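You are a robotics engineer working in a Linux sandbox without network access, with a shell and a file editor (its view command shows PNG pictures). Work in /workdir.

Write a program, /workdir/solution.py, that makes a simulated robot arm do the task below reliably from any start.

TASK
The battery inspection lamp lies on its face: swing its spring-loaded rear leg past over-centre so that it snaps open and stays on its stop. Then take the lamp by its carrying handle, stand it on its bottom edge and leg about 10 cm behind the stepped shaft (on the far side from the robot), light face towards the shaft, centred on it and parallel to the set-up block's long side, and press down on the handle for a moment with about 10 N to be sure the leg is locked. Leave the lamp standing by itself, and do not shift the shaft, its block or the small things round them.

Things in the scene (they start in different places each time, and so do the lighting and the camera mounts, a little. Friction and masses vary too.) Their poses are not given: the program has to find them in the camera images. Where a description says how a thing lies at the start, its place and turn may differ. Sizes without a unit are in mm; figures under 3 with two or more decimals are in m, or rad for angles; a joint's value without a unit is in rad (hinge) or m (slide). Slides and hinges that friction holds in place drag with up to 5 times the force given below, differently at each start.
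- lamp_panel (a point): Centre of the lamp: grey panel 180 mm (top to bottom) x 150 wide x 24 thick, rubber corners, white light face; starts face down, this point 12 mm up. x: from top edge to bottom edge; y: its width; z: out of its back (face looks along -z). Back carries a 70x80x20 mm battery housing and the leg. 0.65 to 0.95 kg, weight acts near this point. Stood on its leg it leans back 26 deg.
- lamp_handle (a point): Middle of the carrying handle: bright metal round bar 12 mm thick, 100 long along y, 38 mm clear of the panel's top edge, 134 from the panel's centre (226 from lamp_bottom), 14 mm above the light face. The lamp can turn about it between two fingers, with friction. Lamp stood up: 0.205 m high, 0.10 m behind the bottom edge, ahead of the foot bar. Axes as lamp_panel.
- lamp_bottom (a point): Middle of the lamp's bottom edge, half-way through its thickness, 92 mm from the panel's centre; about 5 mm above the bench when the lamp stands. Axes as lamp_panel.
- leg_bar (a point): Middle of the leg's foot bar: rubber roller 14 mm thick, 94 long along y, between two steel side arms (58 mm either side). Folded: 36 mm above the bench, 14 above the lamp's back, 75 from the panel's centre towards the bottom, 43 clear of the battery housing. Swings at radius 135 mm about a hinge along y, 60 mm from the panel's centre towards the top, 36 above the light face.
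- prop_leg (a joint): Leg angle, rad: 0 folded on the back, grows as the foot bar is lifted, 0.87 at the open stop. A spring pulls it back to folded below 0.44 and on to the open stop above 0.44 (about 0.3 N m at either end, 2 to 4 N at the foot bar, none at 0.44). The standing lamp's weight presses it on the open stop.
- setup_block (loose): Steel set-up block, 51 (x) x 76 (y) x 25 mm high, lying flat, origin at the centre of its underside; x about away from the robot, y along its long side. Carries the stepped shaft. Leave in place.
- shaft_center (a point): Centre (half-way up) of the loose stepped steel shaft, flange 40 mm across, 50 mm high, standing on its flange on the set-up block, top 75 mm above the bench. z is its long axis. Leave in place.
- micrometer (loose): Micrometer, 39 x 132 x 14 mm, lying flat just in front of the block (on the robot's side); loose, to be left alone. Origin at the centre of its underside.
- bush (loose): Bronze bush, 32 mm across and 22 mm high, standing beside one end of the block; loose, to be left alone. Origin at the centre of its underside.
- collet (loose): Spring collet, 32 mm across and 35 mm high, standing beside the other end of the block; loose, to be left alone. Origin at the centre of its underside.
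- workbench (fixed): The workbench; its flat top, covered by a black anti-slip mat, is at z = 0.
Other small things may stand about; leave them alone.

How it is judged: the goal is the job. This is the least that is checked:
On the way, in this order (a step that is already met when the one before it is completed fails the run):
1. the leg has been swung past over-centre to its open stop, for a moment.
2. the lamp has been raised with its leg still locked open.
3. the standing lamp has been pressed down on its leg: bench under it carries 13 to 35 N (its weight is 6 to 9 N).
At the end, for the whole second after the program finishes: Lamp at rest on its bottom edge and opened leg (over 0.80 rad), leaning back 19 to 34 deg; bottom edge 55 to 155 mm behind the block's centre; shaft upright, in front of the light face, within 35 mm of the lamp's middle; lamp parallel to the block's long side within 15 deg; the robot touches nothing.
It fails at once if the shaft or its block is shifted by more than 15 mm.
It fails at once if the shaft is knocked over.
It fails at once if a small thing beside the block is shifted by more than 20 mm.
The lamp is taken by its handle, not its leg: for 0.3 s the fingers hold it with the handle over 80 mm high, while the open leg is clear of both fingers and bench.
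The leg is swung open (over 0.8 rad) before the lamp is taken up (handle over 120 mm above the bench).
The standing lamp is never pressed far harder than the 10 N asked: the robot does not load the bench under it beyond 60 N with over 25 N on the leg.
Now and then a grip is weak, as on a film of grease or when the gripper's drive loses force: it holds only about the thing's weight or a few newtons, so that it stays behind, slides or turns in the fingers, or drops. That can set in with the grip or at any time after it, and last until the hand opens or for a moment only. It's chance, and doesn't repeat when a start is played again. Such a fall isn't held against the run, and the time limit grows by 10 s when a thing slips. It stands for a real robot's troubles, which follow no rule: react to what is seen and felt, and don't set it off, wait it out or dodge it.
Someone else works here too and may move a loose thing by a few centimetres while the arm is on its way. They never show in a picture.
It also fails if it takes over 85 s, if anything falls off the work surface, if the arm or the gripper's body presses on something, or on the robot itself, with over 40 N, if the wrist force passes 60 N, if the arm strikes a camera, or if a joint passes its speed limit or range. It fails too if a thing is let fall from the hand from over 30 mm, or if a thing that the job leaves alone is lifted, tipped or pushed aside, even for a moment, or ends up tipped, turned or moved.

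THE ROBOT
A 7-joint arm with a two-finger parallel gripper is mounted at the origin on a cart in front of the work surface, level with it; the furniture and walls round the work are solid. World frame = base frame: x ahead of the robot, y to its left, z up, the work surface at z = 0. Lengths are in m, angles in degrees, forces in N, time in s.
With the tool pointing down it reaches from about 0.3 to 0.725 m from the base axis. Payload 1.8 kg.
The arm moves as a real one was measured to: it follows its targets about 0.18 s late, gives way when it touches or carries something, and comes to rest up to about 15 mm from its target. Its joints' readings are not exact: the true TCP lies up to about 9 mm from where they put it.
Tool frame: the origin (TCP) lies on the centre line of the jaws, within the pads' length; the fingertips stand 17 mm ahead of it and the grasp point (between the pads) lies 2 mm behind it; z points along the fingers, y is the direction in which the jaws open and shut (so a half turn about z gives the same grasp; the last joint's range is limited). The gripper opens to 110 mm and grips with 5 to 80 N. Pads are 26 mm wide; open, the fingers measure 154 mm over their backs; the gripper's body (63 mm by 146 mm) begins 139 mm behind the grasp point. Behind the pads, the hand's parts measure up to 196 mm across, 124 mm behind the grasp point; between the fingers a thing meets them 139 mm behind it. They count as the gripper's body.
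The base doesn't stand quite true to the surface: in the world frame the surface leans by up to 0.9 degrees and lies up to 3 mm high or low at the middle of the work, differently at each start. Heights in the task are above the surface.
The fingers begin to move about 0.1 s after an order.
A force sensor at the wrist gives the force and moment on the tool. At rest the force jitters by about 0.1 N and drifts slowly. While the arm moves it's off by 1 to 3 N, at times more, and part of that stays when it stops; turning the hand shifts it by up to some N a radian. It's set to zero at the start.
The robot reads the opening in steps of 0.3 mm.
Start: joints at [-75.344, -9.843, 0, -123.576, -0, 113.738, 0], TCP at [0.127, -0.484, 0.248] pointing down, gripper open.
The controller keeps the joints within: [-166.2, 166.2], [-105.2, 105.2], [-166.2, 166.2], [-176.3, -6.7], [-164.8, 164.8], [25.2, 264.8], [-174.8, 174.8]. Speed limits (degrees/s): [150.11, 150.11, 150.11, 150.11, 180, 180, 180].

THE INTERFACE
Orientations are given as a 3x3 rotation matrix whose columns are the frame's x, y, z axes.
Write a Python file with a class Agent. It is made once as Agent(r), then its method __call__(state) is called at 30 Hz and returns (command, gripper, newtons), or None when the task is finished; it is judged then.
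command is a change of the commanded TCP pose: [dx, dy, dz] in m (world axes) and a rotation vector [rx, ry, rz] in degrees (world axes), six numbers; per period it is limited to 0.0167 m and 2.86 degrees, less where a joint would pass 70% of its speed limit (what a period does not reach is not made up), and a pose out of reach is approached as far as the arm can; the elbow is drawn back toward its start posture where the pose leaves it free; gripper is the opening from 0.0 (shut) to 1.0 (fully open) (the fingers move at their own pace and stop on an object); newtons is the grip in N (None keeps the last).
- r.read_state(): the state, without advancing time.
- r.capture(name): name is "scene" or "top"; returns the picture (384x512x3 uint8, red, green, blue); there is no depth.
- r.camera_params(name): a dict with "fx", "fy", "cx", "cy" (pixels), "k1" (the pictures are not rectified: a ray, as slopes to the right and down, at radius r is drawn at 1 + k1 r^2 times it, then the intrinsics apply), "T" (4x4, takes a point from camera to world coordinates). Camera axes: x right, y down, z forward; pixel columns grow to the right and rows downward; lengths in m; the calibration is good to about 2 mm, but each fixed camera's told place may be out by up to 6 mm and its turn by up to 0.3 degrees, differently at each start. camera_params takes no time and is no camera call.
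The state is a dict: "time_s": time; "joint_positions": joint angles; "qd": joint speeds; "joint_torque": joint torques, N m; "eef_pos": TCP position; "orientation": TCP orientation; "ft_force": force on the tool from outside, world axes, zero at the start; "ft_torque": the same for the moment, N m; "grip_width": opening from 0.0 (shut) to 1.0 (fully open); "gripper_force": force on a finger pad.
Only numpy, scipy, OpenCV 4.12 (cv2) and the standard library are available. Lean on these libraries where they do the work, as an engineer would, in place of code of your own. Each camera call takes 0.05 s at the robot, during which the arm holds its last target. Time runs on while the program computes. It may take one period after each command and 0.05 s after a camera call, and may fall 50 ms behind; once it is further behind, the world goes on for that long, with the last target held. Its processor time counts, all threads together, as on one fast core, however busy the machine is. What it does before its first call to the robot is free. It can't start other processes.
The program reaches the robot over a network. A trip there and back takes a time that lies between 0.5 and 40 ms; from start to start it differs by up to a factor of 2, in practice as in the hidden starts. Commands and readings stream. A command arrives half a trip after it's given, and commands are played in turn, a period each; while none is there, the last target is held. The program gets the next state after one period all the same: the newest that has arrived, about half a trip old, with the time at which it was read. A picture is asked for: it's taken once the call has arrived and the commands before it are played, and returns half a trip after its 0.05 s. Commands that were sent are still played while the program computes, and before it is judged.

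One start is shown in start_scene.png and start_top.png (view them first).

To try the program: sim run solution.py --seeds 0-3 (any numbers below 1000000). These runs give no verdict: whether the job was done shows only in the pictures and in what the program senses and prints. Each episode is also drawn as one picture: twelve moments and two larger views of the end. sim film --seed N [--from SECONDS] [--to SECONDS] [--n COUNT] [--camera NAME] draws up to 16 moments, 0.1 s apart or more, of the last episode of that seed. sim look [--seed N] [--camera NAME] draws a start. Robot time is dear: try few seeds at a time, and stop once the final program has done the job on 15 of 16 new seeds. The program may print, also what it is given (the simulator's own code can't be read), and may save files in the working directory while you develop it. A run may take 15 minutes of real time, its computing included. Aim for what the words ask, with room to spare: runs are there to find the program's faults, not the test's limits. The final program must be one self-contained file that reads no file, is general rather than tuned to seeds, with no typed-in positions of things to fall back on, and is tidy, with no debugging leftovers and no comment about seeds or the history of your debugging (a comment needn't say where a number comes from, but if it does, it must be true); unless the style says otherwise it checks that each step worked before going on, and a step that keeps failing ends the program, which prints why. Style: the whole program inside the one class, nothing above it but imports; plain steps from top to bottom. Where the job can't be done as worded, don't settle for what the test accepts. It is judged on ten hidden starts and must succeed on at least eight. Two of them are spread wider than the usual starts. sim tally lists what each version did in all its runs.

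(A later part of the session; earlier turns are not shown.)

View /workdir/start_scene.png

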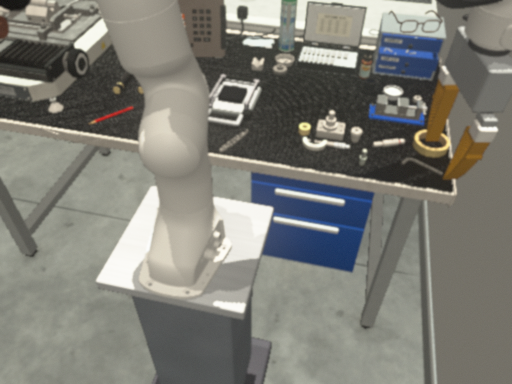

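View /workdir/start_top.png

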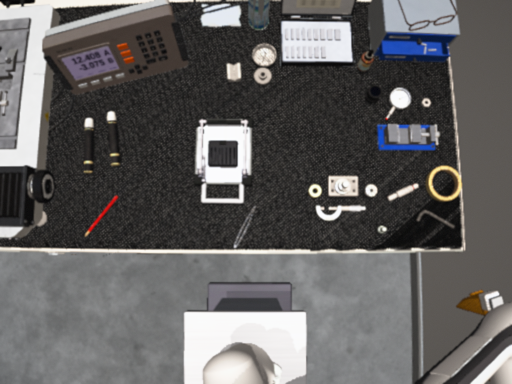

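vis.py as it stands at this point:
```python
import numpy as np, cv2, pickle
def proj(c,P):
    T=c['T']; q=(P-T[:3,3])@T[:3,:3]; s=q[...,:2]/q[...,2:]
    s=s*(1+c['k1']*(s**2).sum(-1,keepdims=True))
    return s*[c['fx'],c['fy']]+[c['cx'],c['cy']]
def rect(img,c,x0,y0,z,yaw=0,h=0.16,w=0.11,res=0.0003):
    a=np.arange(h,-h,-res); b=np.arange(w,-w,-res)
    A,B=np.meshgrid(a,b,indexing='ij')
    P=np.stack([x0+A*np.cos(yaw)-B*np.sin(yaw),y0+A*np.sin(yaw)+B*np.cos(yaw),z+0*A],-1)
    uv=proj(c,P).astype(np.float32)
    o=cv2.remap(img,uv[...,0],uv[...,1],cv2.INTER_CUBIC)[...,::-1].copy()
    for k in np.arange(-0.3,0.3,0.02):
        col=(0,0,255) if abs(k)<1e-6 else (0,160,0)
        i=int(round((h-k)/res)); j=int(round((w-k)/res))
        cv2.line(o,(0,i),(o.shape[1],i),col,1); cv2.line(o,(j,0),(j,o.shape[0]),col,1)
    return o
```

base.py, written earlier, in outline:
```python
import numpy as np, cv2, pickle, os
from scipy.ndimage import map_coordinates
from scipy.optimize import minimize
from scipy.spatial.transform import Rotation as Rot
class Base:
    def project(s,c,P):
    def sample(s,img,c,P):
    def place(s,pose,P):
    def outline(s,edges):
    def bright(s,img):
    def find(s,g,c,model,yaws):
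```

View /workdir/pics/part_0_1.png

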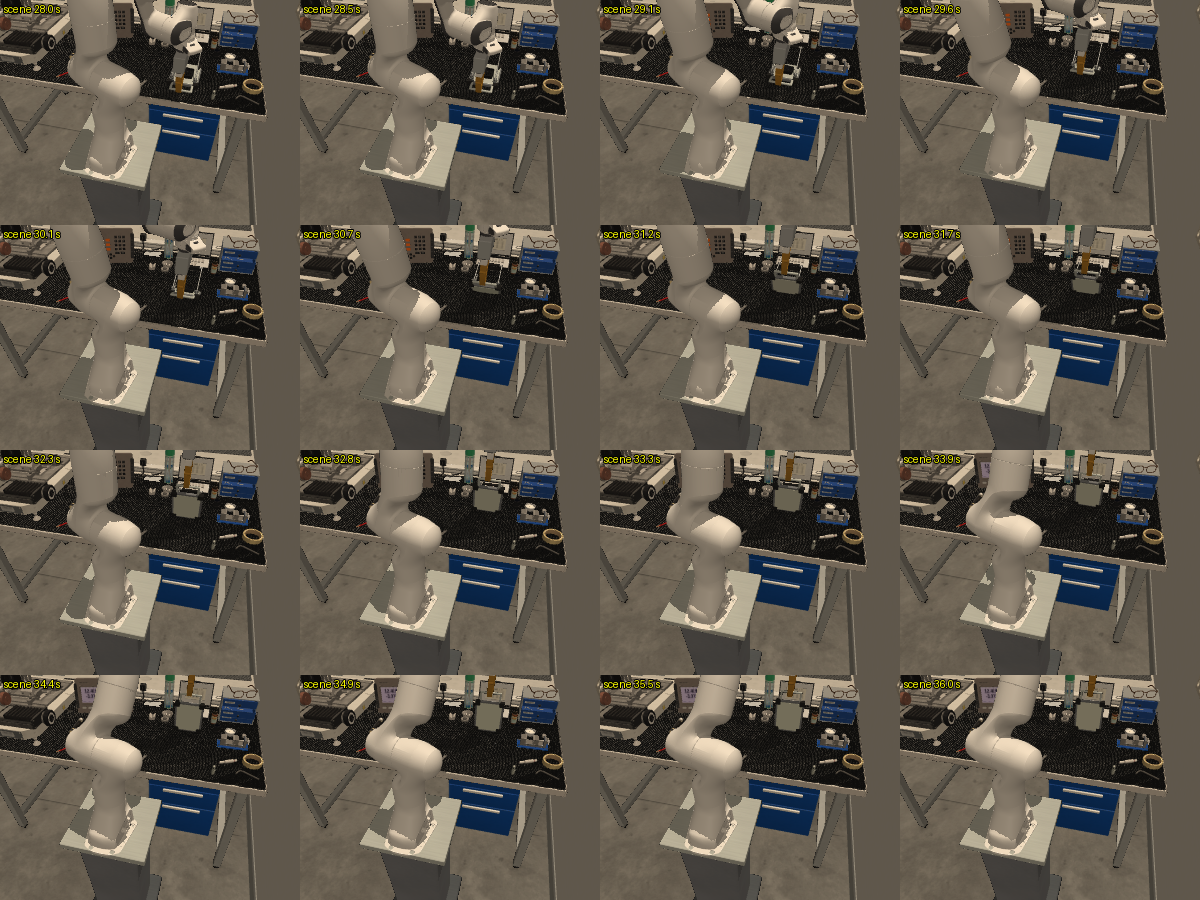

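```bash
cd /workdir; python3 -c "
from vis import *
d=pickle.load(open('data/r00.pkl','rb'))
P={p[0]:p for p in d['pics']}
for k in P: a=P[k][2]; print(k, np.median(a[100:230,100:450].mean(2)), np.median(a.mean(2)), a[185:200,260:275].mean(), a[170:200,115:200].max())
print(P['end'][2][80:110,300:330].mean((0,1)))
o=[cv2.resize(P[k][2][y:y+130,260:380,::-1].copy(),None,fx=7,fy=7,interpolation=cv2.INTER_CUBIC) for k,y in(('aside',110),('end',10))]
cv2.imwrite('z.png',np.hstack(o))
for k in ('start','aside','hover2','arc4','end'): print(np.round(P[k][1]['joint_positions']),P[k][1]['eef_pos'])
"
```

View /workdir/z.png

```text
start 44.0 103.66666666666667 47.087407407407404 241
via 43.666666666666664 96.66666666666667 43.14370370370371 234
hover 42.333333333333336 95.0 54.61925925925926 231
grip 40.333333333333336 91.0 38.6 227
swung 44.0 97.33333333333333 78.76148148148148 234
released 44.0 97.33333333333333 80.1288888888889 234
aside 42.666666666666664 102.0 45.906666666666666 238
hover2 44.0 102.0 46.43555555555555 240
grip2 44.0 102.33333333333333 46.55555555555556 240
arc1 44.666666666666664 101.66666666666667 49.01185185185185 239
arc2 45.0 97.0 79.52740740740741 234
arc3 38.666666666666664 90.66666666666667 64.2088888888889 225
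arc4 37.0 87.66666666666667 32.24740740740741 220
open 37.333333333333336 88.0 33.797037037037036 220
end 43.666666666666664 103.66666666666667 47.43703703703704 241
[114.96444444 113.03777778  95.54444444]
[ -75.  -10.    0. -124.    0.  114.   -0.] [ 0.12660449 -0.48409855  0.24915   ]
[  13.  -12.   23. -126.    5.  115.  124.] [0.39609181 0.29978072 0.24095211]
[ -15.   -7.  -13. -151.   -4.  144.   68.] [ 0.37180306 -0.19839828  0.0619887 ]
[-18.  31.   2. -69.  -1.  99.  75.] [ 0.67954259 -0.19697841  0.23629844]
[  17.  -11.   19. -115.    3.  104.  125.] [0.4007278  0.29995862 0.30680496]
```

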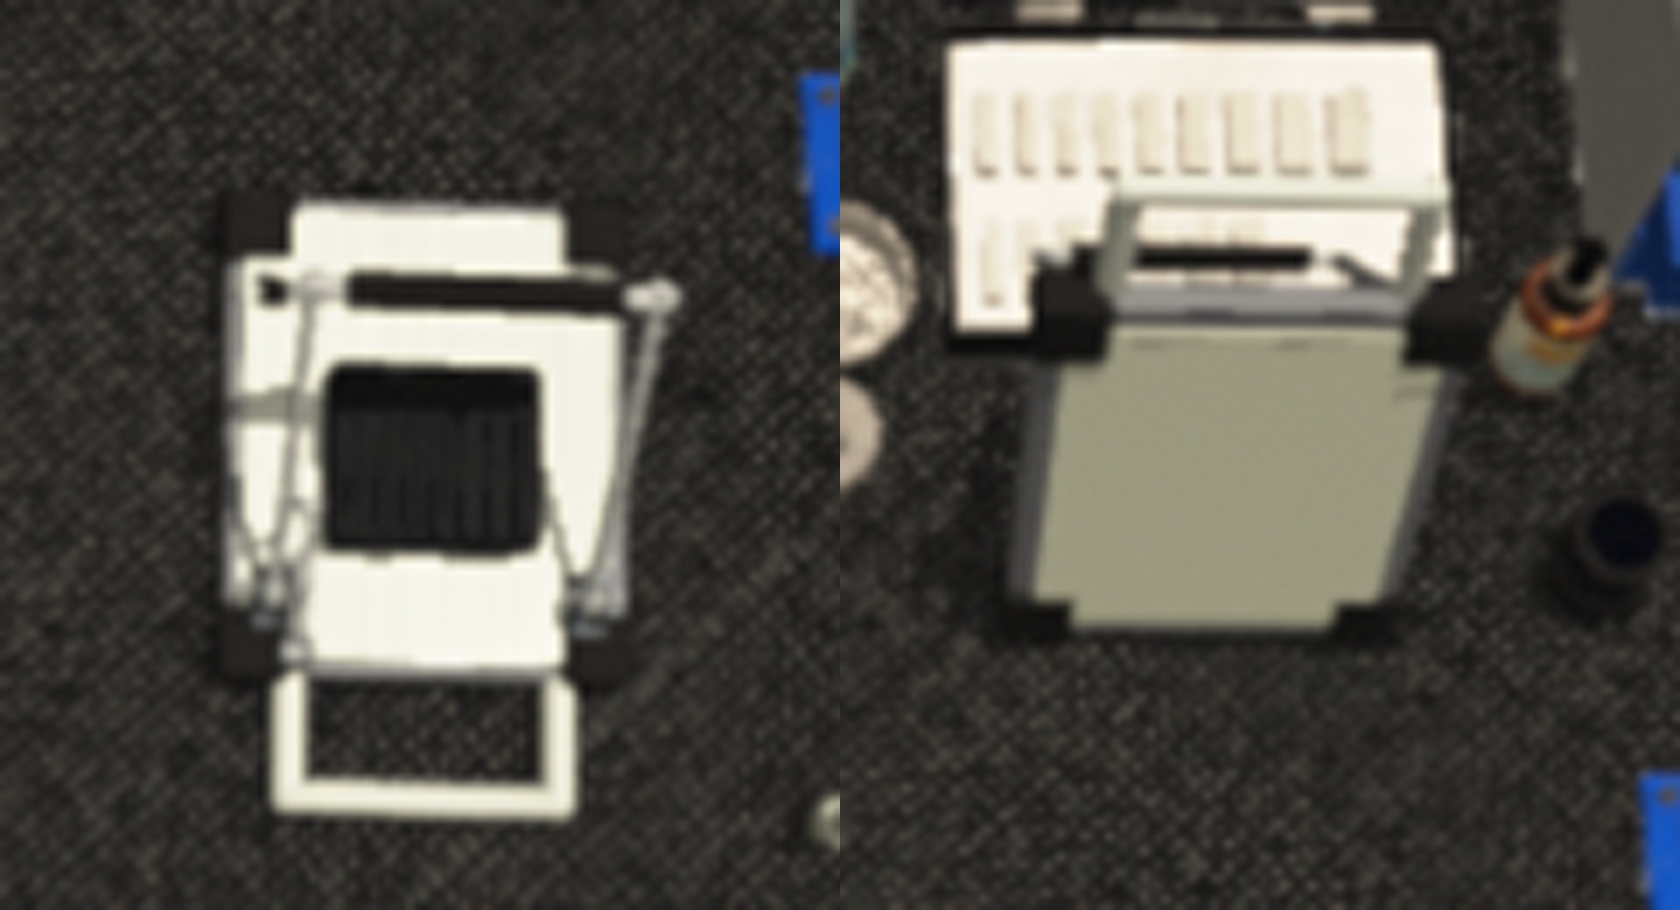

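```bash
cd /workdir; cat > solution.py <<'E'
from collections import deque
from types import SimpleNamespace

import cv2
import numpy as np
from scipy.ndimage import map_coordinates
from scipy.optimize import minimize
from scipy.spatial.transform import Rotation


class Agent:
    """Opens the lamp's leg, stands the lamp behind the shaft and presses it down.

    The steps are generators that yield one command a period. A pose is (x, y, yaw) on the
    bench: of the panel's centre while the lamp lies, of its bottom edge while it stands.
    """

    class StepFailed(Exception):
        """A step did not work; a fresh look decides what to do next."""

    RATE = 30
    TRIES = 4
    UP = np.array([0.0, 0.0, 1.0])

    # The lamp (m, rad).
    HANDLE_X, HANDLE_Z = -0.134, 0.014      # lying, from under the panel's centre
    BAR_X, BAR_Z, BACK_Z = 0.075, 0.036, 0.022
    LEG_LENGTH, LEG_OPEN = 0.135, 0.87
    LAMP_LENGTH = 0.226                     # handle to bottom edge
    STAND_PITCH = np.radians(116)           # turn from lying to standing
    STAND_X, STAND_Z = 0.100, 0.205         # standing handle, from the bottom edge
    BEHIND = 0.100                          # bottom edge behind the shaft

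    # The hand (m, rad).
    TIP, STROKE = 0.017, 0.110
    TILT = np.radians(12)                   # leaning the hand outward adds reach

    # Outlines (mm) as edges x0, y0, x1, y1, z in the thing's own frame, bright side on the left.
    LAMP_BACK = [(-140, 50, -140, -50, 2), (-128, -40, -128, 40, 2),
                 (-134, -56, -98, -56, 2), (-98, 56, -134, 56, 2),
                 (-124, 44, -96, 44, 2), (-96, -44, -124, -44, 2), (-90, 40, -90, -40, 4),
                 (-45, 34, -45, -34, 20, ), (25, -34, 25, 34, 30),
                 (-40, 41, 20, 41, 26), (20, -41, -40, -41, 26),
                 (-55, -75, 55, -75, 8), (55, 75, -55, 75, 8)]
    LAMP_FACE = [(82, -44, 82, 44, -12), (64, 52, 64, 64, -12), (64, -64, 64, -52, -12),
                 (78, 48, 68, 48, -12), (68, -48, 78, -48, -12),
                 (60, 68, -60, 68, -12), (-60, -68, 60, -68, -12),
                 (-64, 64, -64, 52, -12), (-64, -52, -64, -64, -12),
                 (-68, 48, -78, 48, -12), (-78, -48, -68, -48, -12)]
    BLOCK_TOP = [(-26, 35, -26, -35, 24), (26, -35, 26, 35, 25),
                 (-23, -39, 23, -39, 24), (23, 39, -23, 39, 24)]
E
python3 - <<'E'
from base import *
from vis import proj
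b=Base()
d=pickle.load(open('data/r00.pkl','rb')); c=d['cam']['top']
im=d['pics'][-1][2]
g=np.clip((im.mean(2)-60)/70,0,1)
F=[(82, -44, 82, 44, -12), (64, 52, 64, 64, -12), (64, -64, 64, -52, -12),
                 (78, 48, 68, 48, -12), (68, -48, 78, -48, -12),
                 (60, 68, -60, 68, -12), (-60, -68, 60, -68, -12),
                 (-64, 64, -64, 52, -12), (-64, -52, -64, -64, -12),
                 (-68, 48, -78, 48, -12), (-78, -48, -68, -48, -12)]
B,D=b.outline(F)
def W(p,P): return b.place(p,Rot.from_euler('y',p[3]).apply(P-[.092,0,0])+[0,0,.005])
cost=lambda p:-(b.sample(g,c,W(p,B))-b.sample(g,c,W(p,D))).mean()
best=min((minimize(cost,[x,-.2,0,np.radians(116)],method='Nelder-Mead') for x in np.arange(.62,.74,.01)),key=lambda f:f.fun)
print(best.x,np.degrees(best.x[3]),best.fun)
A,Bb=np.meshgrid(np.arange(-.15,.12,.0003),np.arange(.1,-.1,-.0003),indexing='ij')
P=np.stack([A,Bb,A*0-.012],-1)
uv=proj(c,W(best.x,P.reshape(-1,3))).reshape(*A.shape,2).astype(np.float32)
o=cv2.remap(im,uv[...,0],uv[...,1],cv2.INTER_CUBIC)[...,::-1].copy()
for Q,col in((B,(0,0,255)),(D,(255,200,0))):
    for q in Q: cv2.circle(o,(int((.1-q[1])/.0003),int((q[0]+.15)/.0003)),3,col,-1)
# shaft
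d0=pickle.load(open('data/s00.pkl','rb'));d1=pickle.load(open('data/s01.pkl','rb'))
L=[(d0['top'][0],d0['topp']),(d1['top'][0],d1['topp'])]+[(cv2.imread('pics/look_%d.png'%i)[...,::-1],d1['topp']) for i in range(3,11)]
from vis import rect
T=[]
for im,c in L:
    p,q=b.find(b.bright(im),c,b.outline(b.BLOCK),np.radians(np.arange(-20,21,5)))
    G=im.astype(np.float32).mean(2)
    a=np.linspace(0,2*np.pi,36,endpoint=False); ring=np.c_[np.cos(a),np.sin(a),0*a]
    off=np.array([(x,y,0) for x in np.arange(-.006,.0061,.001) for y in np.arange(-.016,.0161,.001)])
    C=b.place(p,off)[:,None]
    S=lambda r,z:b.sample(G,c,C+r*ring+[0,0,z])
    sc=(S(.0175,.032)-S(.0225,.030)).mean(1)
    k=sc.argmax(); print(off[k],sc[k])
    t=rect(im,c,p[0],p[1],.032,yaw=p[2],h=.04,w=.05,res=.0004)
    cv2.circle(t,(int((.05-off[k,1])/.0004),int((.04-off[k,0])/.0004)),50,(255,0,0),1); T.append(t[:200,:250])
T=np.vstack([np.hstack(T[i:i+3]) for i in (0,3,6)]+[np.hstack([T[9]]*3)])
cv2.imwrite('z.png',np.hstack([o[:800],T]))
E
```

View /workdir/z.png

```text
[ 7.09646275e-01 -1.87801476e-01 -8.45785754e-04  1.88290071e+00] 107.88226411123891 -0.6113551000757542
[0.006 0.007 0.   ] 44.986603
[0.006 0.016 0.   ] 40.79953
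[-0.006 -0.002  0.   ] 37.215057
[0.003 0.009 0.   ] 47.055798
[0.006 0.004 0.   ] 49.687458
[-0.001 -0.011  0.   ] 42.517647
[0.006 0.016 0.   ] 37.003098
[ 0.006 -0.016  0.   ] 49.47907
[0.006 0.016 0.   ] 35.874912
[0.005 0.007 0.   ] 54.105934
```

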